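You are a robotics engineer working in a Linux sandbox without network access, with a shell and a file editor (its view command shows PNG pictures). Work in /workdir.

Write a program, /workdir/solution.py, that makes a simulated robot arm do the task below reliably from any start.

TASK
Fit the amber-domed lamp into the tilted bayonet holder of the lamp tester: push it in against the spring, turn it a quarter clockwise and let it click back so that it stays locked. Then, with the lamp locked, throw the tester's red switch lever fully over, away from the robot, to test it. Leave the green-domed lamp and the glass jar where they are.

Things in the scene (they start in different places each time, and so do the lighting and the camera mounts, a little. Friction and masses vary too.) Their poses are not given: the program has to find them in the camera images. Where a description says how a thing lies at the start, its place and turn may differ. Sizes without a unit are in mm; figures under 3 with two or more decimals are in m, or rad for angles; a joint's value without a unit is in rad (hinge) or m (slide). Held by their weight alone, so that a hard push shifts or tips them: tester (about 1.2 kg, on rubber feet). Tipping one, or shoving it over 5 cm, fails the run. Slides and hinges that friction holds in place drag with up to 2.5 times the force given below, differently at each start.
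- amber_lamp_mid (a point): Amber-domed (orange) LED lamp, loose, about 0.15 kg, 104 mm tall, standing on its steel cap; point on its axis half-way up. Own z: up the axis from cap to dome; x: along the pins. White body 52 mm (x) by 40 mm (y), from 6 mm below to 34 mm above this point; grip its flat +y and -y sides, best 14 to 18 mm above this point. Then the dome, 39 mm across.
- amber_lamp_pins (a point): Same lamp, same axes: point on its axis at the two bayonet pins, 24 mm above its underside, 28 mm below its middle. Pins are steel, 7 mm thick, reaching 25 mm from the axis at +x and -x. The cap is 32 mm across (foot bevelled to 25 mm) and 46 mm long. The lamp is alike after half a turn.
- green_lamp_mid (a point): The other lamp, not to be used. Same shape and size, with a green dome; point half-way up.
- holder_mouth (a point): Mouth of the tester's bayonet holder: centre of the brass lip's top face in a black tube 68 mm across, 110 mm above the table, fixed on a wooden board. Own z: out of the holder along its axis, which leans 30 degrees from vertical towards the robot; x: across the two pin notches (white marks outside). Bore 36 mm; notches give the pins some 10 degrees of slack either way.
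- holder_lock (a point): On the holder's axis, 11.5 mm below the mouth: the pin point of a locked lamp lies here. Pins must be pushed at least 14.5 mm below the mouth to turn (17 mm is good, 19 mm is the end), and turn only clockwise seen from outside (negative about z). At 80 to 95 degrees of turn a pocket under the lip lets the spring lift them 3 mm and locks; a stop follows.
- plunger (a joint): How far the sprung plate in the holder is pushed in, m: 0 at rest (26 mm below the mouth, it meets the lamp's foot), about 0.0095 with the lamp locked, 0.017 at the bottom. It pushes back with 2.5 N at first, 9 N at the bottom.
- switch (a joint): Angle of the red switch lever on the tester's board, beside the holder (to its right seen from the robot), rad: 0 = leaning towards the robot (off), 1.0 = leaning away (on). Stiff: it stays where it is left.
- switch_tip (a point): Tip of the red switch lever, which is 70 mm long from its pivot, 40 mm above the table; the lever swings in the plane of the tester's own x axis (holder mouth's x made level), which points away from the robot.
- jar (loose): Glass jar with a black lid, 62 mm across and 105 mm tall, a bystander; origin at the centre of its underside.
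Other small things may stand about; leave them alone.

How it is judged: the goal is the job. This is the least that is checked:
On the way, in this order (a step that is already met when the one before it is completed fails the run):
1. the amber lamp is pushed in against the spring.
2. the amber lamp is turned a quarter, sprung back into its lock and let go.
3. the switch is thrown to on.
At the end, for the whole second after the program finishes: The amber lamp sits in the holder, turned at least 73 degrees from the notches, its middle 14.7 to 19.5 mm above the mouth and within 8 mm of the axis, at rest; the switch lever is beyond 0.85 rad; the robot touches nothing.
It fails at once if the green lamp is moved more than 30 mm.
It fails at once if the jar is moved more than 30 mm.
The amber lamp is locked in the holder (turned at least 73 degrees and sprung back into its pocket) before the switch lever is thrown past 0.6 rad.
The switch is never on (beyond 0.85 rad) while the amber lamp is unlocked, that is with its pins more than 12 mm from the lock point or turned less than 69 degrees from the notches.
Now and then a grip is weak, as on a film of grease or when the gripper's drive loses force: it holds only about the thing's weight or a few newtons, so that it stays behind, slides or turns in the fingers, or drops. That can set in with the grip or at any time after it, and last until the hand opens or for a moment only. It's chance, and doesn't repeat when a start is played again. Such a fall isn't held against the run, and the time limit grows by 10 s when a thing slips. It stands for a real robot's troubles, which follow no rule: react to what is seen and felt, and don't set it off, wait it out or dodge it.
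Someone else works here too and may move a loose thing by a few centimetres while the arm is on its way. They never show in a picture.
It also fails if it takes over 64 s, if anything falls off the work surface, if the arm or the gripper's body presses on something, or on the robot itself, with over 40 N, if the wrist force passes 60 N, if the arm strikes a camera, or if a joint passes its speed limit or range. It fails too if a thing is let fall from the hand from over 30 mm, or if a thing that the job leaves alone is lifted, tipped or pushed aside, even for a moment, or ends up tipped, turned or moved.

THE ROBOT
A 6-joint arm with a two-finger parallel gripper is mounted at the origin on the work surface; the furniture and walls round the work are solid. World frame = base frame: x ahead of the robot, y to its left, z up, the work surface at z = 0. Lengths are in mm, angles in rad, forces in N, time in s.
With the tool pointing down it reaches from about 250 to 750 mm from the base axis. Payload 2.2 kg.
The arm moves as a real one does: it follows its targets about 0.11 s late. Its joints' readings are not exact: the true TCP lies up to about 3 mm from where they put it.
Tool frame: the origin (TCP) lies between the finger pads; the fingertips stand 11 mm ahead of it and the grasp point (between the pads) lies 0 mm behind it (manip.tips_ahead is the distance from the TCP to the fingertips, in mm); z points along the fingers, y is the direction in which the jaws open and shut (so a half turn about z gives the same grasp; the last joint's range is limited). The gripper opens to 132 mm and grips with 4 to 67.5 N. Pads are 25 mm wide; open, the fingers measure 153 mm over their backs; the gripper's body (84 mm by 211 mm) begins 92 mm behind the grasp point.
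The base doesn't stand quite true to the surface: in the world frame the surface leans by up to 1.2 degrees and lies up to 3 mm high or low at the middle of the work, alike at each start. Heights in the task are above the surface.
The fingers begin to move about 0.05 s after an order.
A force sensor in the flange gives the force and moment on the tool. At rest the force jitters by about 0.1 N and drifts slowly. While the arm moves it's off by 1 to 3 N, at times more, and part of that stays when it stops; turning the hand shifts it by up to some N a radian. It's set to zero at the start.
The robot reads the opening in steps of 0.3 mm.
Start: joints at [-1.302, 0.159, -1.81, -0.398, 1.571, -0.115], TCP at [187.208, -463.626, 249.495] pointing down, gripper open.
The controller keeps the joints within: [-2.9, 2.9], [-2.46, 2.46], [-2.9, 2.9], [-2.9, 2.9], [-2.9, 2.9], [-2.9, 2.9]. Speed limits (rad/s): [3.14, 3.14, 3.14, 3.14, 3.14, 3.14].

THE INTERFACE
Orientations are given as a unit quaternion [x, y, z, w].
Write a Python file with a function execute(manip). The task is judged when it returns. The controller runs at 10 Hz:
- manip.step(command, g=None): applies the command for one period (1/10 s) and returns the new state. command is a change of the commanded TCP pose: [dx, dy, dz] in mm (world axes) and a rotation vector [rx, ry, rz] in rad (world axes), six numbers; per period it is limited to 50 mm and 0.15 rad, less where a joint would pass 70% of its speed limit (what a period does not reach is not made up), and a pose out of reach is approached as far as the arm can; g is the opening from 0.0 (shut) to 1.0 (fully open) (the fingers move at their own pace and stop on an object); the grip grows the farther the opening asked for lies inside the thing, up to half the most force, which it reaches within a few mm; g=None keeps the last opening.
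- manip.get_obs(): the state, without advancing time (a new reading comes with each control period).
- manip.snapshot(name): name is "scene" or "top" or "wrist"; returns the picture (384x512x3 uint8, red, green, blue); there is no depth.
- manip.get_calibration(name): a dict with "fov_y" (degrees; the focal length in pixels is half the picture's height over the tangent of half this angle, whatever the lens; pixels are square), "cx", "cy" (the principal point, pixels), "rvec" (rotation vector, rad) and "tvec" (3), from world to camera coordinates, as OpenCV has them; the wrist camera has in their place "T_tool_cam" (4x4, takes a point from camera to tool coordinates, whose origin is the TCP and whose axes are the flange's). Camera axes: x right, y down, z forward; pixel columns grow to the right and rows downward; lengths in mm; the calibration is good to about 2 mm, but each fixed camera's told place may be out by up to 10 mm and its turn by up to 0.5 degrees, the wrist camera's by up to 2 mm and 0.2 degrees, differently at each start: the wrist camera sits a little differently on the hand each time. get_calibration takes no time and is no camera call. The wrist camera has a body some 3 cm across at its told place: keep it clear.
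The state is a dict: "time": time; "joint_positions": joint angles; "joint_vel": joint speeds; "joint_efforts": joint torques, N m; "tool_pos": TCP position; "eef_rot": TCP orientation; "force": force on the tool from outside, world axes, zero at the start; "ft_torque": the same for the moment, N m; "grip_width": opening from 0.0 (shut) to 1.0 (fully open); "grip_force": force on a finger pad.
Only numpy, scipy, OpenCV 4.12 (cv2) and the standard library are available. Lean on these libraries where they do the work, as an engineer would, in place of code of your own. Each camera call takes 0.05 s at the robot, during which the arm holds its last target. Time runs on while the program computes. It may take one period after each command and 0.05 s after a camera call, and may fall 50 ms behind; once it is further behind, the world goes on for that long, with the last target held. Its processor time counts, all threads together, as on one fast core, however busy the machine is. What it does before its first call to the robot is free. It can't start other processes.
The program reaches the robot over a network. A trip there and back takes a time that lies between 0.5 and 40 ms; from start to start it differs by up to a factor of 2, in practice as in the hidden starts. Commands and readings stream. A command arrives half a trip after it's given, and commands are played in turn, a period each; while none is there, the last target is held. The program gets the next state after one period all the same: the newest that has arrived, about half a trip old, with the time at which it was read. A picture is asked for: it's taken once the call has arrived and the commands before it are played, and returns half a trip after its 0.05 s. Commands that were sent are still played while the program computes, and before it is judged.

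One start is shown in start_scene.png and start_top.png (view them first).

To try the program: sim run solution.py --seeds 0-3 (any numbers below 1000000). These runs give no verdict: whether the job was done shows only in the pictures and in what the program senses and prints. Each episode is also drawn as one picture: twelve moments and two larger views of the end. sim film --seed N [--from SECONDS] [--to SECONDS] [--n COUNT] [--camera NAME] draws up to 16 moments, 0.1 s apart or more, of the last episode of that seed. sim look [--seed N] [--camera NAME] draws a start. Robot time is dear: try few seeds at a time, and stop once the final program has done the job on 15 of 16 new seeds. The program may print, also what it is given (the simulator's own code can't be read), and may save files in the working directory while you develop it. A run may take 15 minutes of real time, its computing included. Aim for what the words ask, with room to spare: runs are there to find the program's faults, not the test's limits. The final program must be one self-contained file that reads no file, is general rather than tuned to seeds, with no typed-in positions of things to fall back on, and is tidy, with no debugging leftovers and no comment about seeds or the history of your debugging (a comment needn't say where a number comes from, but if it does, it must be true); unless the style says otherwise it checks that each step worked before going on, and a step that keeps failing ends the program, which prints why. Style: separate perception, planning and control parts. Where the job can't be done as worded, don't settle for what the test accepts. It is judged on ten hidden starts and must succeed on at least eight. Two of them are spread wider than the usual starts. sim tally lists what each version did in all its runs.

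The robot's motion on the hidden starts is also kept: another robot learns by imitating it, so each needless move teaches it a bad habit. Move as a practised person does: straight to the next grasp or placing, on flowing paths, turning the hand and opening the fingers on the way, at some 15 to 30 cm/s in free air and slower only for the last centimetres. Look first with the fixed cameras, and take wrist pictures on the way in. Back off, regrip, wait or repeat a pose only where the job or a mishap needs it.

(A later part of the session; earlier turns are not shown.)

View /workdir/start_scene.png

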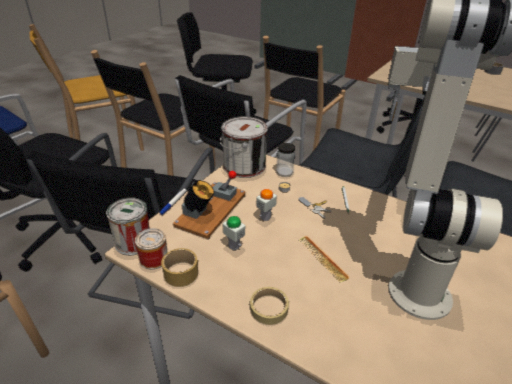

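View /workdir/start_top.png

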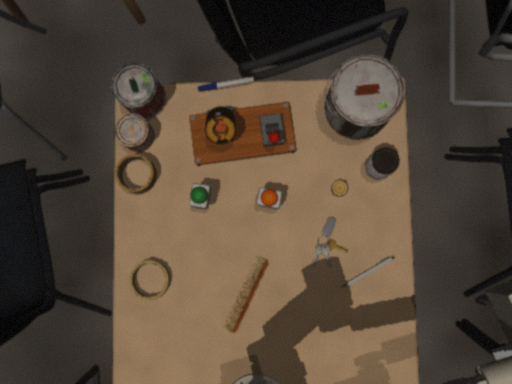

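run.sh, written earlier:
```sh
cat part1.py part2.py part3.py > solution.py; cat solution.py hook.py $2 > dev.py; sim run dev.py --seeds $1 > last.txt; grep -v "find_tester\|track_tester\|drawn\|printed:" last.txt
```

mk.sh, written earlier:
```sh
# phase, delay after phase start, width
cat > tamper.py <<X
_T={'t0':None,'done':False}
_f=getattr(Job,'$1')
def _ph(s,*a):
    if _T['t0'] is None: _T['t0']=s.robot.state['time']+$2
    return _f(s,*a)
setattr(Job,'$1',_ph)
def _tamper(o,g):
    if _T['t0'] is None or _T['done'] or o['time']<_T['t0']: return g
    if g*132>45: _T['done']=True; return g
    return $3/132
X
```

```bash
cd /workdir && cat part3.py && ls pics | tail -20
```

```bash
cd /workdir && cat part1.py
```

```bash
cd /workdir && cat part2.py; cat run.sh hook.py mk.sh
```

```text


# ----------------------------------------------------------------------- job

CLEARANCE = 12.0         # between each open pad and the lamp
FIRM_GRIP = 22.0         # pad force below which the grip counts as weak
END_FORCE = 12.5         # more than the spring alone can push back with


class Job:
    """The steps of the task, and what is known of the scene."""

    def __init__(self, manip):
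        self.robot = Robot(manip)
        self.overhead = None         # the first picture from above
        self.surveyed = None         # the tester's pose in that picture
        self.tester = None
        self.tester_seen = False     # whether the wrist camera has confirmed the tester's pose
        self.lamp = None             # the lamp's pose when last seen out of the hand
        self.held = None             # its pose in the tool frame while it is gripped
        self.held_width = BODY_WIDTH
        self.shut = False
        self.weak_readings = 0
        self.switch_angle = SWITCH_OFF
        self.depth_error = 0.0       # seen minus felt depth of the lamp in the holder
        self.aside = np.zeros(2)     # how far the lamp has given way across the bore

    @property
    def holder(self):
        return self.tester @ HOLDER

    @property
    def table(self):
        return table_under(self.tester)

    def run(self):
        self.survey()
        self.attempt("fitting the lamp", self.fit_lamp, self.take_stock, tries=7)
        self.attempt("throwing the switch", self.throw_switch, lambda _: self.robot.halt(), tries=3)

    def attempt(self, name, step, recover, tries):
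        """Run a step; after a mishap, recover and run it again."""
        mishap = None
        for _ in range(tries):
            try:
                if mishap:
                    recover(mishap)
                return step()
            except Mishap as error:
                mishap = error
                print(f"{self.robot.state['time']:.1f} s, {name}: {mishap}")
        raise Failure(f"{name} failed {tries} times, last because {mishap}")

    def fit_lamp(self):
        if self.held is not None:
            self.carry()
        elif in_bore(self.holder, self.lamp):
            self.regrip_in_holder()
        else:
            if not is_upright(self.lamp):
                self.stand_up()
            self.reach()
            self.lift()
            self.carry()
        self.twist(self.push_in())
        self.let_go()

    # -- looking

    def survey(self):
        for _ in range(3):
            self.overhead = self.robot.fixed_view("top")
            self.tester, self.lamp = find_tester(self.overhead), spot_standing_lamp(self.overhead)
            if self.tester is not None and self.lamp is not None:
                self.surveyed = self.tester
                return
        raise Failure("the top camera does not show both the tester and the amber lamp")

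    def update_tester(self, view):
        tester = track_tester(view, self.tester) if self.tester_seen else None
        if tester is None:
            tester = search_tester(view, self.tester)
        if tester is not None:
            self.tester, self.tester_seen = tester, True

    def update_standing_lamp(self):
        view, _ = self.robot.wrist_view()
        self.update_tester(view)
        on_board = apply(inv(self.table), self.lamp[:3, 3])[2] > LAMP_HALF + BOARD_HEIGHT * 0.7
        ground = self.table @ shift(z=BOARD_HEIGHT * on_board)
        lamp = find_standing_lamp(view, ground, self.lamp, 1.0 if self.tester_seen else 5.0)
        if lamp is not None:
            self.lamp = lamp
        return lamp is not None

    def update_held(self):
        """Measure the lamp's pose in the hand. Returns the picture and how far the lamp slid and swung."""
        view, tool = self.robot.wrist_view()
        lamp = find_held_lamp(view, tool @ self.held)
        if lamp is None:
            raise Slip("the lamp does not show between the fingers")
        seen = inv(tool) @ lamp
        # The pads centre the lamp, so any offset seen along the jaws is the camera's.
        self.robot.camera_error[1] -= seen[1, 3]
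        before, self.held = self.held, squared_up(seen)
        return view, *slip(before, self.held)

    # -- gripping

    def feel_lamp(self):
        if self.robot.width < self.held_width - 2.5:
            raise Slip("the lamp has left the fingers")

    def feel_grip(self):
        self.feel_lamp()
        self.weak_readings = self.weak_readings + 1 if self.robot.squeeze < FIRM_GRIP else 0
        if self.weak_readings >= 2:
            raise Slip("the grip has lost its force")

    def feel_way(self):
        if np.linalg.norm(self.robot.force) > 12:
            raise Mishap("the hand met something on its way")

    def close(self, held=GRIP, width=BODY_WIDTH):
        robot = self.robot
        robot.open_to(width - 8)
        self.shut = True
        for _ in range(7):
            robot.tick()
            if robot.squeeze > FIRM_GRIP:
                break
        if abs(robot.width - width) > 2.5 or robot.squeeze < FIRM_GRIP:
            raise Slip(f"the fingers closed to {robot.width:.0f} mm with {robot.squeeze:.0f} N")
        self.held, self.held_width, self.weak_readings = held, width, 0

    def release(self):
        self.robot.open_to(max(self.held_width, self.robot.width) + 2 * CLEARANCE)
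        self.held, self.shut = None, False
        self.robot.tick()
        self.robot.tick()

    def travel(self, hover):
        """Start towards a pose above the things, first drawing the hand out if it is among them."""
        robot = self.robot
        robot.in_free_air = True
        rise = min(hover[2, 3], SAFE_HEIGHT) - robot.goal[2, 3]
        if rise < 15:
            return robot.go(hover)
        out = robot.go(robot.goal @ shift(z=-rise / max(-robot.goal[2, 2], 0.7)))
        return robot.go(hover, delay=out.duration - 0.25)

    def is_around(self, grasp):
        """Whether the open hand can go straight to this grasp."""
        local = inv(grasp) @ self.robot.goal
        return abs(local[0, 3]) < 25 and abs(local[1, 3]) < CLEARANCE - 3 and slip(grasp, self.robot.goal)[1] < 0.9

    # -- the lamp

    def reach(self):
        """Go to the standing lamp and grip it."""
        robot = self.robot
        grasp = grasp_pose(self.lamp, heading(robot.goal))
        if self.is_around(grasp):
            robot.open_to(BODY_WIDTH + 2 * CLEARANCE)
            robot.zero_force()
        else:
            grasp = self.swoop()
        robot.go(grasp, speed=220)
        robot.play(watch=self.feel_way)
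        self.close()
        self.held = squared_up(inv(robot.tool) @ grasp @ GRIP)

    def swoop(self):
        """Fly to the lamp and start down on it, aiming by wrist pictures. Returns the grasp pose."""
        robot = self.robot
        yaw = heading(grasp_pose(self.lamp, heading(self.tester)))
        way = self.travel(raised(grasp_pose(self.lamp, yaw), HOVER))
        for left in (0.6, 0.3, 0.0):
            robot.play(way, left)
            if self.update_standing_lamp():
                break
        else:
            raise Mishap("the lamp is not where it was")
        aim = grasp_pose(self.lamp, yaw)
        robot.go(raised(aim, HOVER))
        robot.open_to(BODY_WIDTH + 2 * CLEARANCE)
        robot.play(left=0.3)
        down = robot.go(aim, speed=220)
        robot.play(down, down.duration - 0.4)
        robot.zero_force()
        if not self.update_standing_lamp():
            raise Mishap("the lamp is not where it was")
        grasp = grasp_pose(self.lamp, yaw)
        if np.linalg.norm((grasp - aim)[:2, 3]) > 7 or slip(aim, grasp)[1] > 0.2:
            # The lamp has been moved: get over it again before going lower.
            robot.halt()
            robot.play(robot.go(at_height(grasp, robot.goal[2, 3])), 0.1)
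        return grasp

    def entry(self):
        """Tool pose that holds the lamp on the holder's axis, clear of the mouth."""
        return lamp_in_holder(self.holder, FOOT_AT_MOUTH - STANDOFF) @ inv(self.held)

    def lift(self):
        """Start the lamp upwards and see that it comes along."""
        robot = self.robot
        robot.in_free_air = True
        up = robot.go(at_height(robot.goal, self.entry()[2, 3]), speed=250)
        robot.play(up, up.duration - 0.3, self.feel_grip)
        _, slid, swing = self.update_held()
        if slid > 6.5 or swing > 8 * DEG:
            raise Slip("the lamp slid as it was lifted")
        robot.play(up, 0.35, self.feel_grip)

    def carry(self):
        """Bring the lamp's foot to the mouth, with a last look at both on the way in."""
        robot = self.robot
        robot.in_free_air = True
        way = robot.go(self.entry())
        robot.play(way, 0.2, self.feel_grip)
        near = robot.go(lamp_in_holder(self.holder, FOOT_AT_MOUTH - 5) @ inv(self.held), speed=70)
        robot.play(near, near.duration - 0.4, self.feel_grip)
        view, _, swing = self.update_held()
        if swing > 4 * DEG or slip(GRIP, self.held)[0] > 15:
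            raise Slip("the lamp shifted in the fingers")
        self.update_tester(view)
        if not self.tester_seen:
            raise Mishap("the holder does not show")
        robot.go(lamp_in_holder(self.holder, FOOT_AT_MOUTH - 5) @ inv(self.held), speed=70)
        robot.play(left=0.1, watch=self.feel_grip)
        robot.zero_force()
        self.aside = np.zeros(2)

    def guide(self, depth, angle):
        """One period of moving the lamp in the bore, yielding sideways. Returns the force along the axis."""
        self.robot.servo(lamp_in_holder(self.holder, depth, angle, self.aside) @ inv(self.held))
        self.feel_lamp()
        force = self.holder[:3, :3].T @ self.robot.force
        excess = force[:2] - np.clip(force[:2], -3, 3)
        self.aside = np.clip(self.aside + np.clip(0.12 * excess, -0.8, 0.8), -5, 5)
        return force[2]

    def aimed(self):
        """Depth and turn of the held lamp at the arm's goal."""
        return depth_and_turn(self.holder, self.robot.goal @ self.held)

    def push_in(self):
        """Push against the spring until the end is felt. Returns the angle from which to turn the lamp."""
        depth, angle = self.aimed()
        while depth < END_DEPTH + 7:
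            depth += np.clip(0.6 * (END_DEPTH - depth), 1.5, 4.5)
            force = self.guide(depth, angle)
            self.feel_grip()
            reached = depth_and_turn(self.holder, self.robot.tool @ self.held)[0]
            if force > (END_FORCE if reached > 5 else 9):
                break
        if reached < LIP_DEPTH:
            raise Mishap(f"the lamp was blocked with its pins {reached:.0f} mm deep")
        self.robot.servo(lamp_in_holder(self.holder, reached, angle, self.aside) @ inv(self.held))
        tool = self.robot.tool
        _, _, swing = self.update_held()
        error = depth_and_turn(self.holder, tool @ self.held)[0] - END_DEPTH
        if force < END_FORCE or error < -3 or swing > 8 * DEG:
            raise Slip("the lamp did not go in to the end")
        self.depth_error = max(error, -1.0)
        return angle

    def twist(self, start):
        """Turn the lamp clockwise to the pockets, just off the end of its travel."""
        axis = self.holder[:3, 2]
        # The moment about the axis also grows with the lamp's slant in the hand, and drifts as the hand turns.
        jam = axis @ self.robot.torque + 0.4 + 1.2 * slip(GRIP, self.held)[1]
        sweep = Stroke(np.r_[0, 0, 0, 0, 0, LOCK_TURN - start], 0.0, 1.0)
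        while sweep.clock < sweep.duration + PERIOD / 2:
            sweep.clock += PERIOD
            angle = start + (LOCK_TURN - start) * sweep.share()
            self.guide(TURN_DEPTH + self.depth_error, angle)
            if angle < HOOKED_TURN:
                self.feel_grip()
            if axis @ self.robot.torque > jam + 0.35 * (angle - start) or self.robot.width > BODY_WIDTH + 5:
                raise Slip(f"the lamp jammed at {angle / DEG:.0f} degrees")

    def let_go(self):
        """Open the hand so that the spring lifts the pins into their pockets, and see that they did."""
        robot = self.robot
        self.release()
        robot.in_free_air = True
        back = robot.go(robot.goal @ shift(z=-RETREAT), speed=200)
        robot.play(back, back.duration - 0.1)
        view, _ = robot.wrist_view()
        lamp = find_seated_lamp(view, self.holder)
        if lamp is None:
            raise Mishap("the lamp does not show in the holder")
        depth, angle = depth_and_turn(self.holder, lamp)
        depth -= self.depth_error
        if angle < 80 * DEG or not LOCK_DEPTH - 4 < depth < LIP_DEPTH - 1:
            raise Mishap(f"the lamp is not locked: {angle / DEG:.0f} degrees, pins {depth:.1f} mm deep")
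        self.update_switch(view)

    # -- recovery

    def take_stock(self, mishap):
        """Stop, put the lamp somewhere safe if the grip must be renewed, and find out where it is."""
        robot = self.robot
        robot.halt(robot.tool)
        robot.tick()
        if self.held is not None and robot.width > self.held_width - 2.5:
            view, tool = robot.wrist_view()
            lamp = find_held_lamp(view, tool @ self.held)
            firm = lamp is not None and slip(tool @ self.held, lamp)[0] < 2.0 and not isinstance(mishap, Slip)
            if lamp is not None:
                self.held = squared_up(inv(tool) @ lamp)
            if firm and abs(self.aimed()[1]) < 0.2:
                robot.play(robot.go(self.entry(), speed=100), 0.1, self.feel_lamp)
                return
            if in_bore(self.holder, tool @ self.held):
                self.leave_in_holder()
            elif lamp is not None or robot.squeeze > 2:
                self.set_down()
        if self.shut:
            self.release()
        self.locate_lamp()

    def leave_in_holder(self):
        """Bring the lamp to where it neither falls nor is thrown out, let go, and draw back to see it."""
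        robot = self.robot
        depth, angle = self.aimed()
        hooked = angle > HOOKED_TURN and depth > LOCK_DEPTH - 3
        if depth < RELAXED_DEPTH - 5:
            depth = RELAXED_DEPTH - 2
            robot.play(robot.go(lamp_in_holder(self.holder, depth) @ inv(self.held), speed=50))
        elif not hooked and depth > RELAXED_DEPTH:
            robot.play(robot.go(robot.goal @ self.held @ turn(z=angle) @ inv(self.held)))
            angle = 0.0
            while depth > RELAXED_DEPTH and self.holder[:3, 2] @ robot.force > 4:
                depth -= 2.5
                robot.servo(shift(*2.5 * self.holder[:3, 2]) @ robot.goal)
        self.release()
        sag = (0.0, 0.0) if hooked else (-8.0, 0.0)
        robot.play(robot.go(lamp_in_holder(self.holder, depth - 10, angle, sag) @ inv(GRIP), speed=120))

    def set_down(self):
        """Stand the held lamp back where it was picked up."""
        robot = self.robot
        lamp = robot.tool @ self.held
        home = grasp_pose(self.lamp, heading(robot.tool)) @ GRIP
        if np.linalg.norm((lamp - home)[:2, 3]) > 12:
            robot.in_free_air = True
            if np.linalg.norm(lamp[:3, 3] - self.holder[:3, 3]) < LAMP_HALF + 20:
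                robot.play(robot.go(robot.goal @ shift(z=-40.0), speed=150), 0.2, self.feel_lamp)
            robot.play(robot.go(raised(home @ inv(GRIP), 155.0), speed=220), 0.25, self.feel_lamp)
            robot.play(robot.go(raised(home @ inv(GRIP), 60.0), speed=220), 0.1, self.feel_lamp)
            self.update_held()
        elif lamp[2, 3] - home[2, 3] < 2.5:
            return
        self.lower(home @ inv(self.held), self.feel_lamp)

    def lower(self, pose, watch=None):
        """Bring the hand down to a pose, feeling for the table over the last centimetres."""
        robot = self.robot
        height = min(robot.goal[2, 3] - pose[2, 3], 15.0)
        robot.play(robot.go(raised(pose, height), speed=220), 0.1, watch)
        robot.tick()
        robot.zero_force()
        for height in np.r_[np.arange(height - 3, -2, -3), -2, -2]:
            robot.servo(raised(pose, height))
            if robot.force[2] > 6:
                robot.halt(robot.tool)
                break

    def locate_lamp(self):
        """Look for the lamp between the fingers first, then from above and with the fixed cameras."""
        robot = self.robot
        robot.in_free_air = True
        for look in range(4):
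            robot.tick()
            view, _ = robot.wrist_view()
            robot.resync()
            self.update_tester(view)
            lamp = find_seated_lamp(view, self.holder)
            if lamp is None and robot.tool[2, 3] < 130:
                lamp = find_standing_lamp(view, self.table, robot.tool @ GRIP)
            if lamp is None and look > 0:
                for name in ("wrist", "top", "scene"):
                    lamp = find_fallen_lamp(view if name == "wrist" else robot.fixed_view(name), self.tester)
                    if lamp is not None:
                        break
            if lamp is not None:
                self.lamp = lamp
                return
            robot.play(self.travel(lookout(self.tester, look)), 0.4)
            robot.open_to(FULL_OPENING)
            robot.play()
        raise Failure("the lamp is nowhere to be seen")

    def regrip_in_holder(self):
        """Grip the lamp as it sits, sagging or not, and line it up with the bore."""
        robot = self.robot
        depth, angle = depth_and_turn(self.holder, self.lamp)
        grasp, held = grasp_in_holder(self.holder, self.lamp)
        robot.open_to(BODY_WIDTH + 2 * CLEARANCE)
        if not self.is_around(grasp):
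            robot.play(self.travel(grasp @ shift(z=-RETREAT)), 0.1)
        robot.play(robot.go(grasp, speed=120))
        robot.zero_force()
        self.close(held)
        self.update_held()
        self.aside = np.zeros(2)
        hooked = angle > 12 * DEG and depth > LOCK_DEPTH - 3
        robot.play(robot.go(lamp_in_holder(self.holder, depth, angle * hooked) @ inv(self.held), speed=40))

    def stand_up(self):
        """Take a lying lamp to a bare patch of table, grip it again at a slant and set it on its cap."""
        # The wrist camera is the better calibrated, so the first picture is shifted to agree with it.
        self.overhead.pose = shift(*self.tester[:3, 3] - self.surveyed[:3, 3]) @ self.overhead.pose
        self.surveyed = self.tester
        spot = work_spot(self.overhead, self.table, find_tall_things(self.overhead, self.tester))
        self.pick_lying_lamp()
        self.lay_on(spot)
        self.right_on(spot)

    def pick_lying_lamp(self):
        robot = self.robot
        grasp, width = side_grasp(self.lamp, heading(self.tester))
        robot.play(self.travel(at_height(grasp, SAFE_HEIGHT)))
        lamp = find_fallen_lamp(robot.wrist_view()[0], self.tester)
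        if lamp is None or is_upright(lamp):
            raise Mishap("the lamp does not lie as expected")
        grasp, width = side_grasp(lamp, heading(grasp))
        robot.open_to(width + 2 * CLEARANCE)
        robot.play(robot.go(at_height(grasp, SAFE_HEIGHT)), 0.1)
        self.lower(grasp)
        self.close(inv(grasp) @ shift(z=grasp[2, 3] - robot.tool[2, 3]) @ lamp, width)

    def lay_on(self, spot):
        laid = laying_pose(spot, self.held, self.held_width)
        self.robot.play(self.travel(at_height(laid, SAFE_HEIGHT)), 0.25, self.feel_lamp)
        self.lower(laid, self.feel_lamp)
        self.lamp = laid @ self.held
        self.release()

    def right_on(self, spot):
        robot = self.robot
        grasp, stood, upright = righting_poses(spot, self.lamp, heading(robot.goal))
        robot.play(robot.go(grasp, speed=120))
        self.close(inv(grasp) @ self.lamp, self.held_width)
        robot.in_free_air = True
        up = robot.go(raised(grasp, 70.0), speed=200)
        robot.play(robot.go(raised(stood, 25.0), delay=up.duration - 0.35), 0.1, self.feel_lamp)
        self.lower(stood, self.feel_lamp)
        self.release()
        self.lamp = upright
        robot.play(robot.go(robot.goal @ shift(z=-50.0)), 0.2)

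    # -- the switch

    def update_switch(self, view):
        tester = track_tester(view, self.tester, lip_share=0.0)
        if tester is not None:
            self.tester = tester
        angle = find_switch_angle(view, self.tester)
        if angle is not None:
            self.switch_angle = angle
        return angle is not None

    def throw_switch(self):
        """Push the ball over with the back of the shut fingers, until the lever meets its stop."""
        robot = self.robot
        start = switch_pose(self.tester, self.switch_angle, gap=10.0)
        robot.play(left=0.25)
        over = robot.go(at_height(start, robot.goal[2, 3]))
        robot.go(start, delay=over.duration - 0.35, speed=200)
        robot.play(over, over.duration - 0.3)
        robot.open_to(0.0)
        robot.play(left=0.1)
        robot.zero_force()
        angle, drags = self.switch_angle - 0.15, []
        while angle < 1.04:
            angle += np.clip(0.4 * (1.0 - angle), 0.025, 0.09)
            robot.servo(switch_pose(self.tester, angle))
            drags.append(-self.tester[:3, 0] @ robot.force)
            if drags[-1] > 20 or angle > 0.95 and drags[-1] > np.median(drags) + 2.5:
                break
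        robot.in_free_air = True
        robot.play(robot.go(shift(*self.tester[:3, :3] @ (-20.0, 0.0, 35.0)) @ robot.goal, speed=150))
        view, _ = robot.wrist_view()
        if not self.update_switch(view) or self.switch_angle < 0.93:
            raise Mishap(f"the lever is at {self.switch_angle:.2f} rad")


def execute(manip):
    try:
        Job(manip).run()
        print("The lamp is locked and the switch is on.")
    except Failure as failure:
        print(f"Stopped: {failure}")
look_15.png
look_16.png
look_17.png
look_18.png
look_19.png
look_2.png
look_20.png
look_21.png
look_3.png
look_4.png
look_5.png
look_6.png
look_7.png
look_8.png
look_9.png
part_0_0.png
part_1_14.png
part_2_16.png
part_3_20.png
part_4_22.png
```

```text
"""Fit the amber lamp into the tester's bayonet holder, then throw the switch.

Perception   fits outline models of the lamp and the tester to camera pictures.
Planning     turns the poses found into tool poses; it never moves the robot.
Control      plays overlapping strokes on the arm and reads its force sensor.
Job          runs the steps, checks each one and recovers from slips.

Lengths are in mm, angles in rad, forces in N. Poses are 4x4 matrices.
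"""
from functools import cached_property

import cv2
import numpy as np
from scipy.spatial.transform import Rotation

DEG = np.pi / 180
UP = np.array([0.0, 0.0, 1.0])


class Failure(Exception):
    """The job cannot go on."""


class Mishap(Exception):
    """A step went wrong in a way that another try may mend."""


class Slip(Mishap):
    """The lamp is not held as it should be, so the grip has to be renewed."""


# ------------------------------------------------------------------ geometry

def shift(x=0.0, y=0.0, z=0.0):
    pose = np.eye(4)
    pose[:3, 3] = x, y, z
    return pose


def turn(x=0.0, y=0.0, z=0.0):
    """Pose of the rotation vector (x, y, z)."""
    pose = np.eye(4)
    pose[:3, :3] = cv2.Rodrigues(np.array([x, y, z], float))[0]
    return pose


def inv(pose):
    return np.linalg.inv(pose)


def apply(pose, points):
    return np.asarray(points, float) @ pose[:3, :3].T + pose[:3, 3]


def rotation_between(a, b):
    """World rotation vector that takes the axes of pose a to those of pose b."""
    return Rotation.from_matrix(b[:3, :3] @ a[:3, :3].T).as_rotvec()


def displaced(pose, move):
    """Pose after a world-axes translation move[:3] and a rotation move[3:] on the spot."""
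    out = turn(*move[3:]) @ pose
    out[:3, 3] = pose[:3, 3] + move[:3]
    return out


def difference(a, b):
    """The move for which displaced(a, move) is b."""
    return np.r_[b[:3, 3] - a[:3, 3], rotation_between(a, b)]


def heading(pose):
    return np.arctan2(pose[1, 0], pose[0, 0])


def wrap(angle, period=2 * np.pi):
    return (angle + period / 2) % period - period / 2


def circle(radius, z=0.0, angles=np.arange(24) * 15 * DEG):
    return np.c_[radius * np.cos(angles), radius * np.sin(angles), np.full(len(angles), z)]


def sphere(radius, step=30):
    return np.vstack([circle(radius * np.cos(e), radius * np.sin(e), np.arange(0, 360, step) * DEG)
                      for e in np.arange(-90, 91, step) * DEG])


# -------------------------------------------------------------------- models
# The lamp's frame lies at its middle, z towards the dome, x along the pins.
LAMP_HALF = 52.0
PINS_BELOW_MID = 28.0
BODY_LENGTH, BODY_WIDTH = 52.0, 40.0
DOME_CENTRE = np.array([0.0, 0.0, 40.0])
DOME_RADIUS = 19.0
DOME = np.vstack([circle(DOME_RADIUS, 34.0)] + [circle(6.7 + 12.3 * np.cos(e), 37.5 + 14.5 * np.sin(e))
                                                for e in np.linspace(0, np.pi / 2, 5)])
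BODY = np.vstack([sphere(5.0, 45) + (x, y, z) for x in (-21, 21) for y in (-15, 15) for z in (-1, 29)])
CAP = np.vstack([circle(16.0, -6.0), circle(16.0, -48.0), circle(12.5, -52.0)])

# The tester's frame lies at the holder's mouth, z up from the table, x away from the robot.
MOUTH_HEIGHT = 110.0
HOLDER = turn(y=-30 * DEG)
LIP_RADIUS = 31.0
SCREWS = [(x, y, -90.8) for x in (-44.5, 57.0) for y in (64.7, -154.3)]
SCREW_RADIUS = 4.5
BALL_RADIUS = 12.5
LEVER_PIVOT = np.array([-0.7, -114.6, -70.0])
LEVER_LENGTH = 70.0
SWITCH_OFF = 0.05
BOARD_HEIGHT = 18.0


def ball_centre(angle):
    """Centre of the lever's red ball in the tester's frame, for a switch angle from 0 to 1."""
    return LEVER_PIVOT + LEVER_LENGTH * np.array([np.sin(angle - 0.5), 0.0, np.cos(angle - 0.5)])


# ---------------------------------------------------------------- perception

def ramp(value, low, high):
    return np.clip((value - low) / (high - low), 0, 1)


class View:
    """A picture, its camera, and colour maps made of ratios so that shadows hardly show."""

    def __init__(self, image, calibration, pose):
        self.r, self.g, self.b = cv2.split(image.astype(np.float32) + 1)
        self.focal = image.shape[0] / 2 / np.tan(calibration["fov_y"] * DEG / 2)
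        self.centre = np.array([calibration["cx"], calibration["cy"]])
        self.pose = pose

    def depth(self, point):
        return (point - self.pose[:3, 3]) @ self.pose[:3, 2]

    def project(self, points):
        local = (points - self.pose[:3, 3]) @ self.pose[:3, :3]
        return self.centre + self.focal * local[..., :2] / np.maximum(local[..., 2:], 1.0)

    def on_plane(self, pixel, plane):
        """World point where a pixel's ray meets the x-y plane of the pose `plane`."""
        ray = self.pose[:3, :3] @ np.r_[(pixel - self.centre) / self.focal, 1.0]
        eye, normal = self.pose[:3, 3], plane[:3, 2]
        return eye + ray * ((plane[:3, 3] - eye) @ normal) / (ray @ normal)

    @cached_property
    def blueness(self):
        return self.b / np.maximum(self.r, self.g)

    @cached_property
    def vivid(self):
        return 1 - ramp(self.blueness, 0.0, 0.6)

    @cached_property
    def amber(self):
        hue = self.g / self.r
        return self.vivid * ramp(hue, 0.2, 0.3) * ramp(hue, 0.76, 0.66) * ramp(self.r, 20, 40)

    @cached_property
    def green(self):
        return ramp(self.g / np.maximum(self.r, self.b), 1.1, 1.8) * ramp(self.g, 15, 30)

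    @cached_property
    def dark(self):
        return ramp(self.r / np.median(self.r[self.r > self.r.mean()]), 0.5, 0.3)

    @cached_property
    def white(self):
        return ramp(self.blueness, 0.45, 1.0) * ramp(self.g, 18, 32)

    @cached_property
    def red(self):
        return ramp(self.g / self.r, 0.5, 0.1) * ramp(self.r, 15, 35)

    @cached_property
    def brass(self):
        return ramp(self.blueness, 0.55, 0.35) * ramp(self.g / self.r, 0.56, 0.68) * ramp(self.g, 15, 30)

    @cached_property
    def yellow(self):
        return np.log1p(np.maximum(self.g - self.b, 0) / 20) / 1.6


def sample(image, pixels):
    """Bilinear values at an array of pixels with two leading axes; 0 outside the picture."""
    return cv2.remap(image, pixels.astype(np.float32), None, cv2.INTER_LINEAR)


def find_spots(view, colour, point, inner, outer, reach=None, count=1):
    """Best (score, pixel) pairs for a round patch of colour, near a world point if `reach` is given.

    The patch is a ring from radius `inner` to `outer`, in mm at the point's distance.
    """
    scale = view.focal / max(view.depth(point), 100.0)
    size = int(outer * scale * 1.3) + 2
    radius = np.hypot(*np.mgrid[-size:size + 1, -size:size + 1]) / scale
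    patch = (radius >= inner) & (radius < outer * 0.95)
    around = (radius > outer * 1.05) & (radius < outer * 1.3) | (radius < inner * 0.7)
    kernel = (patch / patch.sum() - around / around.sum()).astype(np.float32)
    low, high = np.zeros(2, int), np.array(colour.shape[::-1])
    if reach is not None:
        pixel, half = view.project(point), reach * scale + size
        low, high = (np.clip(pixel + side * half, 0, high).astype(int) for side in (-1, 1))
        if (high - low).min() < 2 * size:
            return [(0.0, pixel)]
    score = cv2.filter2D(colour[low[1]:high[1], low[0]:high[0]], -1, kernel, borderType=cv2.BORDER_REPLICATE)
    spots = []
    for _ in range(count):
        _, best, _, at = cv2.minMaxLoc(score)
        spots.append((best, low + at))
        cv2.circle(score, at, size, 0, -1)
    return spots


def silhouette(view, pose, vertices, count):
    """Evenly spread model points on a convex part's outline, and their outward image normals."""
    pixels = view.project(apply(pose, vertices))
    hull = cv2.convexHull(pixels.astype(np.float32), returnPoints=False)[:, 0]
    hull = np.r_[hull, hull[0]]
    edges = np.diff(pixels[hull], axis=0)
    lengths = np.linalg.norm(edges, axis=1) + 1e-9
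    ends = np.cumsum(lengths)
    along = (np.arange(count) + 0.5) / count * ends[-1]
    k = np.searchsorted(ends, along)
    back = ((ends[k] - along) / lengths[k])[:, None]
    points = vertices[hull[k]] * back + vertices[hull[k + 1]] * (1 - back)
    return points, edges[k, ::-1] * (1, -1) / lengths[k, None]


def dome_outline(view, pose):
    return [(view.vivid, *silhouette(view, pose, DOME, 48))]


def lamp_outline(view, pose):
    """Parts of the lamp's outline: (colour map that falls outwards, model points, normals)."""
    outline = dome_outline(view, pose)
    nearer = [DOME]
    for part, count in ((BODY, 72), (CAP, 32)):
        points, normals = silhouette(view, pose, part, count)
        pixels = view.project(apply(pose, points))
        clear = np.ones(count, bool)
        for other in nearer:
            hull = cv2.convexHull(view.project(apply(pose, other)).astype(np.float32))
            clear &= [cv2.pointPolygonTest(hull, tuple(p), True) < -1.5 for p in pixels]
        if clear.sum() > 3:
            outline.append((view.white, points[clear], normals[clear]))
        nearer.append(part)
    return outline


def lip_outline(view, pose):
    points, normals = silhouette(view, pose, apply(HOLDER, circle(LIP_RADIUS, 0, np.arange(72) * 5 * DEG)), 80)
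    off_notch = np.abs(points[:, 1]) > LIP_RADIUS * np.sin(28 * DEG)
    return [(view.yellow, points[off_notch], normals[off_notch])]


def ball_outline(view, pose, angle=SWITCH_OFF):
    return [(view.red, *silhouette(view, pose, sphere(BALL_RADIUS, 15) + ball_centre(angle), 24))]


def tester_outline(view, pose):
    screws = [(view.white, *silhouette(view, pose, circle(SCREW_RADIUS) + at, 12)) for at in SCREWS]
    return lip_outline(view, pose) + screws


def contrast(view, pose, outline):
    """Mean fall of the colour maps across an outline."""
    falls = []
    for colour, points, normals in outline:
        pixels = view.project(apply(pose, points))
        inside, outside = sample(colour, np.stack([pixels - 1.5 * normals, pixels + 1.5 * normals]))
        falls.append(np.clip(inside - outside, -0.3, 0.3))
    return np.concatenate(falls).mean()


def edge_offsets(colour, pixels, normals, reach):
    """Distance along each normal to the best falling edge, and a weight from 0 to 1 for it."""
    steps = np.arange(-reach - 1, reach + 1.01, 0.25)
    profile = sample(colour, pixels[:, None] + steps[:, None] * normals[:, None])
    fall, steps = profile[:, :-8] - profile[:, 8:], steps[4:-4]
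    best = np.argmax(fall * (1 - 0.5 * (steps / reach) ** 2), axis=1)
    peak = fall[np.arange(len(best)), best]
    mass = np.maximum(fall - 0.6 * peak[:, None], 0) * (np.abs(steps - steps[best, None]) <= 1.5)
    in_picture = ((pixels > reach + 1) & (pixels < np.array(colour.shape[::-1]) - reach - 2)).all(axis=1)
    return mass @ steps / (mass.sum(axis=1) + 1e-9), ramp(peak, 0.06, 0.2) * in_picture


def fit(view, start, outline_of, spread, reaches=(5, 4, 3, 2, 2)):
    """Pull a model's outline on to the picture's edges by robust Gauss-Newton steps.

    `spread` is the uncertainty of `start` along and about its own axes. Returns the pose and,
    for each part of the outline, the share of its points that lie on an edge.
    """
    spread = np.asarray(spread, float)
    pose, total = start, np.zeros(6)
    for reach in reaches:
        rows, offsets, weights = [], [], []
        for colour, points, normals in outline_of(view, pose):
            world = apply(pose, points)
            pixels = view.project(world)
            offset, weight = edge_offsets(colour, pixels, normals, reach)
            slope = np.stack([((view.project(world + 0.1 * axis) - pixels) * normals).sum(axis=1) / 0.1
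                              for axis in pose[:3, :3].T], axis=1)
            rows.append(np.c_[slope, np.cross(points, slope)] * spread)
            offsets.append(offset)
            weights.append(weight)
        a, b, w = np.vstack(rows), np.concatenate(offsets), np.concatenate(weights)
        step = np.zeros(6)
        for _ in range(4):
            weighted = a.T * w / (1 + ((b - a @ step) / (0.25 * reach)) ** 2) ** 2
            step = np.linalg.solve(weighted @ a + np.eye(6), weighted @ b - total)
        total += step
        pose = start @ shift(*(total * spread)[:3]) @ turn(*(total * spread)[3:])
    return pose, [np.mean((np.abs(o) < 1.0) & (w > 0.3)) for o, w in zip(offsets, weights)]


def table_under(tester):
    return tester @ shift(z=-MOUTH_HEIGHT)


def over_board(tester, point, margin):
    at, corners = apply(inv(tester), point)[:2], np.array(SCREWS)[:, :2]
    return (at > corners.min(axis=0) - margin).all() and (at < corners.max(axis=0) + margin).all()


def find_tester(view):
    """Rough pose of the tester in an overhead picture: a brass ring with a red ball beside it."""
    level = shift(z=MOUTH_HEIGHT)
    middle = view.on_plane(view.centre, level)
    beside = ball_centre(SWITCH_OFF)
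    pairs = []
    for ring_score, ring in find_spots(view, view.brass, middle, 18, LIP_RADIUS, count=4):
        mouth = view.on_plane(ring, level)
        for ball_score, ball in find_spots(view, view.red, mouth, 0, BALL_RADIUS, reach=140, count=3):
            gap = view.on_plane(ball, shift(z=MOUTH_HEIGHT + beside[2])) - mouth
            yaw = wrap(np.arctan2(gap[1], gap[0]) - np.arctan2(beside[1], beside[0]))
            if abs(np.hypot(*gap[:2]) - np.hypot(*beside[:2])) < 15 and abs(yaw) < np.pi / 2:
                pairs.append((min(ring_score, ball_score), shift(*mouth) @ turn(z=yaw)))
    score, tester = max(pairs, key=lambda pair: pair[0], default=(0.0, None))
    if score < 0.12:
        return None
    return fit(view, tester, tester_outline, (5, 5, 0, 0, 0, 0.05), (3, 2, 2))[0]


def track_tester(view, tester, lip_share=0.35):
    """Pose of the tester from a wrist picture, given a close guess; None if too little of it shows."""
    tester, shares = fit(view, tester, tester_outline, (3, 3, 2, 0.005, 0.005, 0.02), (5, 4, 3, 2, 2))
    return tester if shares[0] >= lip_share and sum(share > 0.5 for share in shares[1:]) >= 2 else None


def search_tester(view, tester):
    """The same from a guess that may be some centimetres out."""
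    moves = np.mgrid[-40:41, -40:41].reshape(2, -1).T
    score = 0.0
    for colour, outline in ((view.brass, lip_outline), (view.red, ball_outline)):
        _, points, normals = outline(view, tester)[0]
        pixels, across = view.project(apply(tester, points[::2])) + moves[:, None], 3 * normals[::2]
        score = score + (sample(colour, pixels - across) - sample(colour, pixels + across)).sum(axis=1)
    mouth = view.on_plane(view.project(tester[:3, 3]) + moves[np.argmax(score)], tester)
    tester = shift(*(mouth - tester[:3, 3])) @ tester
    tester, _ = fit(view, tester, tester_outline, (8, 8, 5, 0.015, 0.015, 0.05), (8, 6, 4, 3))
    return track_tester(view, tester)


def best_match(view, lamps):
    """The lamp pose whose white body shows best in the picture."""
    return max(lamps, key=lambda lamp: contrast(view, lamp, lamp_outline(view, lamp)[1:2]))


def lamp_fits(shares):
    return shares[0] > 0.45 and shares[1] > 0.4


def fit_standing_lamp(view, table, pixel, doubt):
    """Fit an upright lamp with its dome at a pixel, on a table whose height is known to `doubt`."""
    x, y, _ = apply(inv(table), view.on_plane(pixel, table @ shift(z=LAMP_HALF + DOME_CENTRE[2])))
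    lamp, _ = fit(view, table @ shift(x, y, LAMP_HALF), dome_outline, (5, 5, 0, 0, 0, 0), (4, 2))
    lamp = best_match(view, [lamp @ turn(z=yaw) for yaw in np.arange(0, 180, 12) * DEG])
    return fit(view, lamp, lamp_outline, (3, 3, doubt, 0, 0, 0.15), (3, 2, 2))


def spot_standing_lamp(view):
    """Rough pose of the amber lamp in an overhead picture, or None."""
    middle = view.on_plane(view.centre, shift(z=LAMP_HALF + DOME_CENTRE[2]))
    score, pixel = find_spots(view, view.amber, middle, 0, DOME_RADIUS)[0]
    return fit_standing_lamp(view, np.eye(4), pixel, 0.0)[0] if score > 0.4 else None


def find_standing_lamp(view, table, near, doubt=1.0):
    """Pose of the amber lamp standing within some centimetres of the pose `near`, or None."""
    score, pixel = find_spots(view, view.amber, apply(near, DOME_CENTRE), 0, DOME_RADIUS, reach=80)[0]
    if score < 0.3:
        return None
    lamp, shares = fit_standing_lamp(view, table, pixel, doubt)
    return lamp if lamp_fits(shares) else None
```

```text


def follow_dome(view, expected, reach):
    """The expected lamp pose, shifted on to the dome that shows within `reach` of it; or None."""
    best, best_share = None, 0.3
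    for along in (0.0, -18.0, 18.0):
        level = expected @ shift(*DOME_CENTRE + UP * along)
        score, pixel = find_spots(view, view.amber, level[:3, 3], 0, DOME_RADIUS, reach)[0]
        if score < 0.3:
            continue
        start = shift(*view.on_plane(pixel, level) - apply(expected, DOME_CENTRE)) @ expected
        lamp, (share,) = fit(view, start, dome_outline, (10, 8, 20, 0, 0, 0), (8, 5, 3, 2))
        if share > best_share:
            best, best_share = lamp, share
        if share > 0.75:
            break
    return best


def swung(lamp, angle):
    return lamp @ shift(*DOME_CENTRE) @ turn(y=angle) @ shift(*-DOME_CENTRE)


def find_held_lamp(view, expected):
    """Pose of the lamp between the pads, where it can slide and swing about its y axis, or None."""
    lamp = follow_dome(view, expected, 45)
    if lamp is None:
        return None
    lamp = best_match(view, [swung(lamp, angle) for angle in np.arange(-48, 49, 4) * DEG])
    lamp, shares = fit(view, lamp, lamp_outline, (4, 3, 4, 0.002, 0.06, 0.01), (4, 3, 2, 2))
    return lamp if lamp_fits(shares) else None


def find_seated_lamp(view, holder):
    """Pose of the lamp in the holder's bore, or None."""
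    lamp = follow_dome(view, holder @ shift(z=20.0), 30)
    if lamp is None:
        return None
    dome = apply(inv(holder) @ lamp, DOME_CENTRE)
    lean = np.cross(UP, dome) / (dome[2] + 15.0)
    lamp = holder @ shift(*dome) @ turn(*lean) @ shift(*-DOME_CENTRE)
    lamp = best_match(view, [lamp @ turn(z=-angle) for angle in np.arange(-40, 140, 10) * DEG])
    lamp, shares = fit(view, lamp, lamp_outline, (4, 4, 4, 0.06, 0.06, 0.1), (5, 4, 3, 2, 2))
    return lamp if lamp_fits(shares) and in_bore(holder, lamp) else None


def in_bore(holder, lamp):
    x, y, z = apply(inv(holder) @ lamp, (0, 0, -LAMP_HALF))
    return np.hypot(x, y) < 12 and -55 < z < -5


def find_fallen_lamp(view, tester):
    """Pose of the lamp anywhere on the table or the board, upright or on a side, or None."""
    table = table_under(tester)
    low = table @ shift(z=35.0)
    fits = []
    for score, pixel in find_spots(view, view.amber, view.on_plane(view.centre, low), 0, 14.0, count=4):
        if score < 0.25:
            continue
        near_board = over_board(tester, view.on_plane(pixel, low), 30.0)
        for ground in [table] + [table @ shift(z=BOARD_HEIGHT)] * bool(near_board):
            fits.append(fit_standing_lamp(view, ground, pixel, 4.0))
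            for roll, height in ((0.0, BODY_LENGTH / 2), (np.pi / 2, BODY_WIDTH / 2)):
                dome = apply(inv(ground), view.on_plane(pixel, ground @ shift(z=height)))
                lamp = best_match(view, [ground @ shift(*dome) @ turn(z=yaw) @ turn(y=np.pi / 2) @ turn(z=roll)
                                         @ shift(z=-42.0) for yaw in np.arange(0, 360, 10) * DEG])
                fits.append(fit(view, lamp, lamp_outline, (5, 5, 5, 0.1, 0.1, 0.06), (8, 6, 4, 3, 2, 2)))
    fits = [(shares[0] + 2 * shares[1] + sum(shares[2:]) * (not is_upright(lamp)), lamp) for lamp, shares in fits
            if shares[0] > 0.4 and shares[1] > 0.5]
    return max(fits, key=lambda scored: scored[0], default=(0.0, None))[1]


def is_upright(lamp):
    return lamp[2, 2] > 0.8


def find_tall_things(view, tester):
    """Tops of the holder, the lever, the green lamp and dark round things such as the jar, from overhead."""
    level = tester @ shift(z=-10.0)
    spots = (find_spots(view, view.green, level[:3, 3], 0, DOME_RADIUS)
             + find_spots(view, view.dark, level[:3, 3], 0, 31.0, count=2))
    return [tester[:3, 3], apply(tester, ball_centre(0.0))] + [view.on_plane(pixel, level) for _, pixel in spots]


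def bare_radius(view, points):
    """Radius of the featureless patch of table round each point in an overhead picture."""
    image = cv2.GaussianBlur(np.dstack([view.r, view.g, view.b]), (0, 0), 1.0).clip(0, 255).astype(np.uint8)
    distance = cv2.distanceTransform(255 - cv2.Canny(image, 20, 35), cv2.DIST_L2, 5)
    return sample(distance, view.project(points)) * view.depth(points) / view.focal


def find_switch_angle(view, tester):
    """Angle of the switch lever, or None if its ball does not show."""
    angles = np.arange(-0.1, 1.11, 0.02)
    scores = [contrast(view, tester, ball_outline(view, tester, angle)) for angle in angles]
    return angles[np.argmax(scores)] if max(scores) > 0.1 else None


# ------------------------------------------------------------------ planning

GRIP = turn(x=np.pi) @ shift(z=-15.0)    # the lamp's pose in the tool frame when well held
HOVER = 115.0                            # height above the grasp from which the hand comes down
SAFE_HEIGHT = 185.0                      # of the TCP, for passing over the things
STANDOFF = 42.0                          # from the lamp's foot to the mouth where the way in begins
RETREAT = 58.0                           # draws the fingertips clear of the dome
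FINGER_BACK = 6.0                        # from the TCP to the back of a shut fingertip
LOCK_TURN = 88 * DEG
HOOKED_TURN = 25 * DEG                   # from here on the lip holds the pins down

# Depths of the pins below the mouth.
FOOT_AT_MOUTH = PINS_BELOW_MID - LAMP_HALF
RELAXED_DEPTH, LOCK_DEPTH, LIP_DEPTH, TURN_DEPTH, END_DEPTH = 1.0, 11.5, 14.5, 17.5, 19.0


def unwrapped_heading(tool):
    """The tool's heading, counted so that it jumps only where the camera would face the robot's base."""
    bearing = np.arctan2(tool[1, 3], tool[0, 3])
    return bearing + wrap(heading(tool) - bearing)


def nearer_way_round(tool, yaw):
    """Of a tool pose and its half turn, which grip alike, the one heading nearer to `yaw`."""
    return min(tool, tool @ turn(z=np.pi), key=lambda pose: abs(wrap(heading(pose) - yaw)))


def grasp_pose(lamp, yaw):
    return nearer_way_round(lamp @ inv(GRIP), yaw)


def lamp_in_holder(holder, depth, angle=0.0, aside=(0.0, 0.0)):
    """Pose of the lamp with its pins `depth` below the mouth, turned clockwise by `angle`."""
    return holder @ shift(*aside, PINS_BELOW_MID - depth) @ turn(z=-angle)


def depth_and_turn(holder, lamp):
    local = inv(holder) @ lamp
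    return PINS_BELOW_MID - local[2, 3], wrap(-heading(local) - 45 * DEG, np.pi) + 45 * DEG


def grasp_in_holder(holder, lamp):
    """Tool pose along the holder's axis for gripping a lamp that may sag in the bore, and the lamp in it."""
    angle = depth_and_turn(holder, lamp)[1]
    lamp = grasp_pose(lamp, heading(holder) - angle) @ GRIP
    tool = lamp_in_holder(holder, 0.0, angle) @ inv(GRIP)
    tool[:3, 3] = (lamp @ inv(GRIP))[:3, 3]
    return tool, squared_up(inv(tool) @ lamp)


def switch_pose(tester, angle, gap=0.0):
    """Tool pose with the back of a shut finger `gap` short of the ball at that switch angle."""
    at = ball_centre(angle) + (-BALL_RADIUS - FINGER_BACK - gap, 0.0, 4.0)
    return tester @ shift(*at) @ turn(z=-np.pi / 2) @ turn(x=np.pi)


def squared_up(held):
    """The lamp's pose in the hand as flat pads allow it: centred, and swung only about the jaws' axis."""
    return shift(held[0, 3], 0.0, held[2, 3]) @ turn(y=np.arctan2(-held[0, 2], -held[2, 2])) @ turn(x=np.pi)


def slip(before, after):
    """How far the lamp has slid and swung between two of its poses in the hand."""
    move = difference(before, after)
    return np.linalg.norm(move[:3]), np.linalg.norm(move[3:])


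def side_grasp(lamp, yaw):
    """Tool pose for gripping a lying lamp from above, and the lamp's width between the jaws."""
    flat = abs(lamp[2, 1]) > abs(lamp[2, 0])
    at = apply(lamp, (0, 0, 10.0)) + UP * (15.0 if flat else 10.0)
    along = np.arctan2(lamp[1, 2], lamp[0, 2])
    pose = nearer_way_round(shift(*at) @ turn(z=along) @ turn(x=np.pi), yaw)
    return pose, BODY_LENGTH if flat else BODY_WIDTH


def work_spot(overhead, table, tall_things):
    """Frame on a bare patch of table where the lamp can lie along x, with room for the hand to lean."""
    spots = [table @ shift(*apply(inv(table), (radius * np.cos(a), radius * np.sin(a), 0.0))[:2])
             @ turn(z=a - heading(table) + side * DEG)
             for radius in range(360, 490, 12) for a in np.arange(-28, 29, 2) * DEG
             for side in (-90, -75, 75, 90)]
    footprint, radii = [(-35, 0, 0), (0, 0, 0), (35, 0, 0)], (22, 42, 35)
    bare = (bare_radius(overhead, np.array([apply(spot, footprint) for spot in spots])) - radii).min(axis=1)
    room = [(np.abs(apply(inv(spot), tall_things)[:, :2] - (40, 0)) - (165, 105)).max(axis=1).min() - 30
            for spot in spots]
    return spots[np.argmax(np.minimum(bare, room))]


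def laying_pose(spot, held, width):
    """Tool pose that lays a lamp gripped from above on the spot, dome along its x axis."""
    tool = turn(z=np.pi * (held[0, 2] < 0)) @ turn(x=np.pi)
    height = (BODY_LENGTH + BODY_WIDTH - width) / 2
    return spot @ shift(z=height) @ tool @ shift(*-held[:3, 3])


def lookout(tester, number):
    """Tool poses from which to search for a lost lamp; the later ones clear the fixed cameras' view."""
    x, y, z = ((-130, -30, 150), (-90, -330, 150))[min(number, 1)]
    return tester @ shift(x, y, z) @ turn(x=np.pi)


def righting_poses(spot, lamp, yaw):
    """Tool poses that grip a lamp lying across the spot at a slant, and that stand it upright there.

    The hand leans 45 degrees towards the dome, then swings over to lean 45 degrees the other way.
    """
    along = np.arctan2(lamp[1, 2], lamp[0, 2])
    at = apply(lamp, (0, 0, 14.0)) + UP * 6.0
    grasp = nearer_way_round(shift(*at) @ turn(z=along) @ turn(y=45 * DEG) @ turn(x=np.pi), yaw)
    swing = np.cross(lamp[:3, 2], spot[:3, 2])
    swing *= np.arccos(lamp[:3, 2] @ spot[:3, 2]) / np.linalg.norm(swing)
    upright = displaced(lamp, np.r_[apply(spot, UP * LAMP_HALF) - lamp[:3, 3], swing])
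    return grasp, upright @ inv(lamp) @ grasp, upright


def raised(pose, height):
    return shift(z=height) @ pose


def at_height(pose, z):
    return raised(pose, z - pose[2, 3])


# ------------------------------------------------------------------- control

PERIOD = 0.1
FULL_OPENING = 132.0
TURN_RATE = 1.3                      # rad/s
JOINT_STEP = 0.18                    # per period; the controller would cut a command short at 0.22
SHOULDER, UPPER_ARM, FOREARM, HAND = 247.2, 370.9, 293.3, 250.4
PICTURE_AGE = 0.048                  # a wrist picture is this much older than the state read after it


def jacobian(joints, tool):
    """The tool's move, in world axes, per radian of each joint."""
    out = np.array([np.cos(joints[0]), np.sin(joints[0]), 0.0])
    across = np.cross(UP, out)
    links = [np.sin(a) * out + np.cos(a) * UP for a in np.cumsum(joints[1:4] * (1, -1, 1))]
    shoulder = SHOULDER * UP
    elbow = shoulder + UPPER_ARM * links[0]
    wrist = elbow + FOREARM * links[1]
    tcp, along = tool[:3, 3], tool[:3, 2]
    pivots = np.array([shoulder, shoulder, elbow, wrist, tcp - HAND * along, tcp])
    axes = np.array([UP, across, -across, across, links[2], along])
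    return np.c_[np.cross(axes, tcp - pivots), axes].T


class Stroke:
    """A straight move with a trapezoid speed profile. Strokes that overlap in time add up."""

    def __init__(self, move, delay, speed, duration=None):
        self.move, self.clock = move, -delay
        least = max(np.linalg.norm(move[:3]) / speed, np.linalg.norm(move[3:]) / TURN_RATE, 0.02)
        self.ramp = min(0.4, np.sqrt(0.4 * least))
        self.duration = least + self.ramp
        if duration is not None:
            self.duration, self.ramp = duration, min(0.4, duration / 2)

    def left(self):
        return max(self.duration - self.clock, 0.0)

    def share(self, ahead=0.0):
        t = np.clip(self.clock + ahead, 0, self.duration)
        lost = (max(self.ramp - t, 0) ** 2 - max(t - self.duration + self.ramp, 0) ** 2) / (2 * self.ramp)
        return (t - self.ramp / 2 + lost) / (self.duration - self.ramp)


class ForceSensor:
    """Takes out the sensor's offset, one part of which turns with the tool and one does not."""

    def __init__(self):
        self.normal, self.moment = np.eye(6) * 0.02, np.zeros(6)
        self.samples = []
        self.turning, self.fixed = np.zeros(3), np.zeros(3)

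    def record(self, axes, force):
        """Note a reading taken while nothing touches the tool."""
        row = np.c_[axes, np.eye(3)]
        self.normal += row.T @ row
        self.moment += row.T @ force
        self.samples = self.samples[-3:] + [(axes, force)]

    def zero(self):
        self.turning = np.linalg.solve(self.normal, self.moment)[:3]
        self.fixed = np.mean([force - axes @ self.turning for axes, force in self.samples], axis=0)

    def contact(self, axes, force):
        return force - axes @ self.turning - self.fixed


class Robot:
    """The arm, the gripper and the cameras."""

    def __init__(self, manip):
        self.manip = manip
        self.state = manip.get_obs()
        self.base = self.sent = self.tool
        self.strokes = []
        self.camera_error = np.zeros(3)      # true minus told place of the wrist camera, in tool axes
        self.opening = None
        self.in_free_air = True
        self.sensor = ForceSensor()

    @property
    def tool(self):
        pose = shift(*self.state["tool_pos"])
        pose[:3, :3] = Rotation.from_quat(self.state["eef_rot"]).as_matrix()
        return pose

    @property
    def goal(self):
        """Where the tool will be when all strokes have been played."""
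        pose = self.base
        for stroke in self.strokes:
            pose = displaced(pose, stroke.move)
        return pose

    @property
    def width(self):
        return self.state["grip_width"] * FULL_OPENING

    @property
    def force(self):
        return self.sensor.contact(self.tool[:3, :3], self.state["force"])

    @property
    def squeeze(self):
        return self.state["grip_force"]

    @property
    def torque(self):
        return self.state["ft_torque"]

    def zero_force(self):
        """Take the present force as none; contact may follow."""
        self.sensor.zero()
        self.in_free_air = False

    def open_to(self, width):
        self.opening = width / FULL_OPENING

    def go(self, pose, delay=0.0, speed=290.0, duration=None):
        """Add a stroke from the present goal to `pose`."""
        start = self.goal
        yaw = unwrapped_heading(pose) - unwrapped_heading(start)
        if abs(yaw) < 2.4:
            self.strokes.append(Stroke(difference(start, pose), delay, speed, duration))
            return self.strokes[-1]
        # The shortest rotation might take the last joint through its limit, so the turn is spelt out.
        stroke = Stroke(np.r_[pose[:3, 3] - start[:3, 3], UP * yaw], delay, speed, duration)
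        self.strokes.append(stroke)
        self.strokes.append(Stroke(difference(self.goal, pose), delay, speed, stroke.duration))
        return stroke

    def halt(self, pose=None):
        """Drop all strokes and hold `pose`, by default the last one sent."""
        self.base = self.sent if pose is None else pose
        self.strokes = []

    def left(self):
        return max((stroke.left() for stroke in self.strokes), default=0.0)

    def resync(self):
        """With the hand free and at rest: start afresh from its pose if it has not followed the commands."""
        distance, angle = slip(self.sent, self.tool)
        if distance > 8 or angle > 2 * DEG:
            self.base = self.sent = self.tool

    def next_move(self, ahead):
        """The command that plays the strokes on by `ahead` seconds, and by what factor it is too big."""
        pose = self.base
        for stroke in self.strokes:
            pose = displaced(pose, stroke.move * stroke.share(ahead))
        move = difference(self.sent, pose)
        joints = np.linalg.solve(jacobian(np.asarray(self.state["joint_positions"]), self.tool), move)
        return move, max(1.0, np.linalg.norm(move[:3]) / 38.0, np.linalg.norm(move[3:]) / 0.145,
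                         np.abs(joints).max() / JOINT_STEP)

    def tick(self):
        """Play one control period, slowing all strokes alike where the arm could not follow them."""
        ahead = PERIOD / self.next_move(PERIOD)[1]
        move, excess = self.next_move(ahead)
        move /= excess
        for stroke in self.strokes:
            stroke.clock += ahead
        while self.strokes and self.strokes[0].left() < 1e-6:
            self.base = displaced(self.base, self.strokes.pop(0).move)
        self.sent = displaced(self.sent, move)
        self.state = self.manip.step(move, self.opening)
        if self.in_free_air:
            self.sensor.record(self.tool[:3, :3], self.state["force"])

    def play(self, stroke=None, left=0.0, watch=None):
        """Play until a stroke, or all of them, has at most `left` seconds to go."""
        while (stroke or self).left() > left + 1e-6:
            self.tick()
            if watch:
                watch()

    def servo(self, pose):
        """Move the goal to `pose` within one period, for slow and exact moves."""
        self.go(pose, duration=PERIOD)
        self.tick()

    def fixed_view(self, name):
        calibration = self.manip.get_calibration(name)
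        pose = inv(shift(*calibration["tvec"]) @ turn(*calibration["rvec"]))
        return View(self.manip.snapshot(name), calibration, pose)

    def wrist_view(self):
        """A wrist picture and the tool's pose at the instant it was taken."""
        calibration = self.manip.get_calibration("wrist")
        before, started = self.tool, self.state["time"]
        image = self.manip.snapshot("wrist")
        self.state = self.manip.get_obs()
        back = PICTURE_AGE / max(self.state["time"] - started, PICTURE_AGE)
        tool = displaced(self.tool, difference(self.tool, before) * back)
        return View(image, calibration, tool @ shift(*self.camera_error) @ calibration["T_tool_cam"]), tool
cat part1.py part2.py part3.py > solution.py; cat solution.py hook.py $2 > dev.py; sim run dev.py --seeds $1 > last.txt; grep -v "find_tester\|track_tester\|drawn\|printed:" last.txt

# ---- development harness
import pickle as _pk, os as _os, traceback as _tb, time as _tm
_LOG={'steps':[],'calls':[]}
class _M:
    def __init__(s,m): s.m=m; s.tips_ahead=m.tips_ahead
    def __getattr__(s,k): return getattr(s.m,k)
    def step(s,c,g=None):
        if '_tamper' in globals(): g=_tamper(s.m.get_obs(),g)
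        o=s.m.step(c,g);_LOG['steps'].append((np.array(c),g,o));return o
    def snapshot(s,n):
        im=s.m.snapshot(n);_LOG['last']=(n,im,s.m.get_calibration(n),s.m.get_obs());return im
def _fmt(p):
    if p is None or np.ndim(p)!=2: return str(p)
    return '%s %s'%(p[:3,3].round(1),(Rotation.from_matrix(p[:3,:3]).as_euler('ZYX',degrees=True)).round(1))
def _wrap(name):
    f=globals()[name]
    def g(view,*a,**k):
        t0=_tm.process_time();out=f(view,*a,**k);dt=_tm.process_time()-t0;n,im,c,o=_LOG['last']
        _LOG['calls'].append((name,n,im,c,view.pose,a,k,out,o['time']))
        p=out
        if name=='find_held_lamp' and out is not None: p=inv(view.pose@inv(c['T_tool_cam'])@GRIP)@out
        if name=='find_seated_lamp' and out is not None: p=inv(a[0])@out
        print('%.1f %s %s (%d ms)'%(o['time'],name,_fmt(p),dt*1000));return out
    globals()[name]=g
for _n in ('find_tester','track_tester','find_standing_lamp','find_held_lamp','find_seated_lamp','find_switch_angle','find_fallen_lamp'):
    if _n in globals(): _wrap(_n)
_g=Job.guide
def _guide(s,d,a):
    f=_g(s,d,a);r=s.robot;H=s.holder;L=inv(H)@r.tool@s.held
    _LOG.setdefault('guide',[]).append('t %.1f cmd %.1f %.0f is %.1f xy %s aside %s F %s tz %.2f w %.1f gf %.1f'%(r.state['time'],d,a/DEG,28-L[2,3],L[:2,3].round(1),s.aside.round(1),(H[:3,:3].T@r.force).round(1),H[:3,2]@r.torque,r.width,r.squeeze));return f
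Job.guide=_guide
_lg=Job.let_go
def _letgo(s):
    print('depth_error %.1f'%s.depth_error, _LOG['guide'][-1]);_lg(s)
Job.let_go=_letgo
_ex=execute
def execute(manip):
    try: _ex(_M(manip))
    except Exception: print(_tb.format_exc())
    k=len([f for f in _os.listdir('/workdir/d') if f.startswith('r')]);print('log r%d'%k)
    _pk.dump(_LOG,open('/workdir/d/r%d.pkl'%k,'wb'))
# phase, delay after phase start, width
cat > tamper.py <<X
_T={'t0':None,'done':False}
_f=getattr(Job,'$1')
def _ph(s,*a):
    if _T['t0'] is None: _T['t0']=s.robot.state['time']+$2
    return _f(s,*a)
setattr(Job,'$1',_ph)
def _tamper(o,g):
    if _T['t0'] is None or _T['done'] or o['time']<_T['t0']: return g
    if g*132>45: _T['done']=True; return g
    return $3/132
X
```

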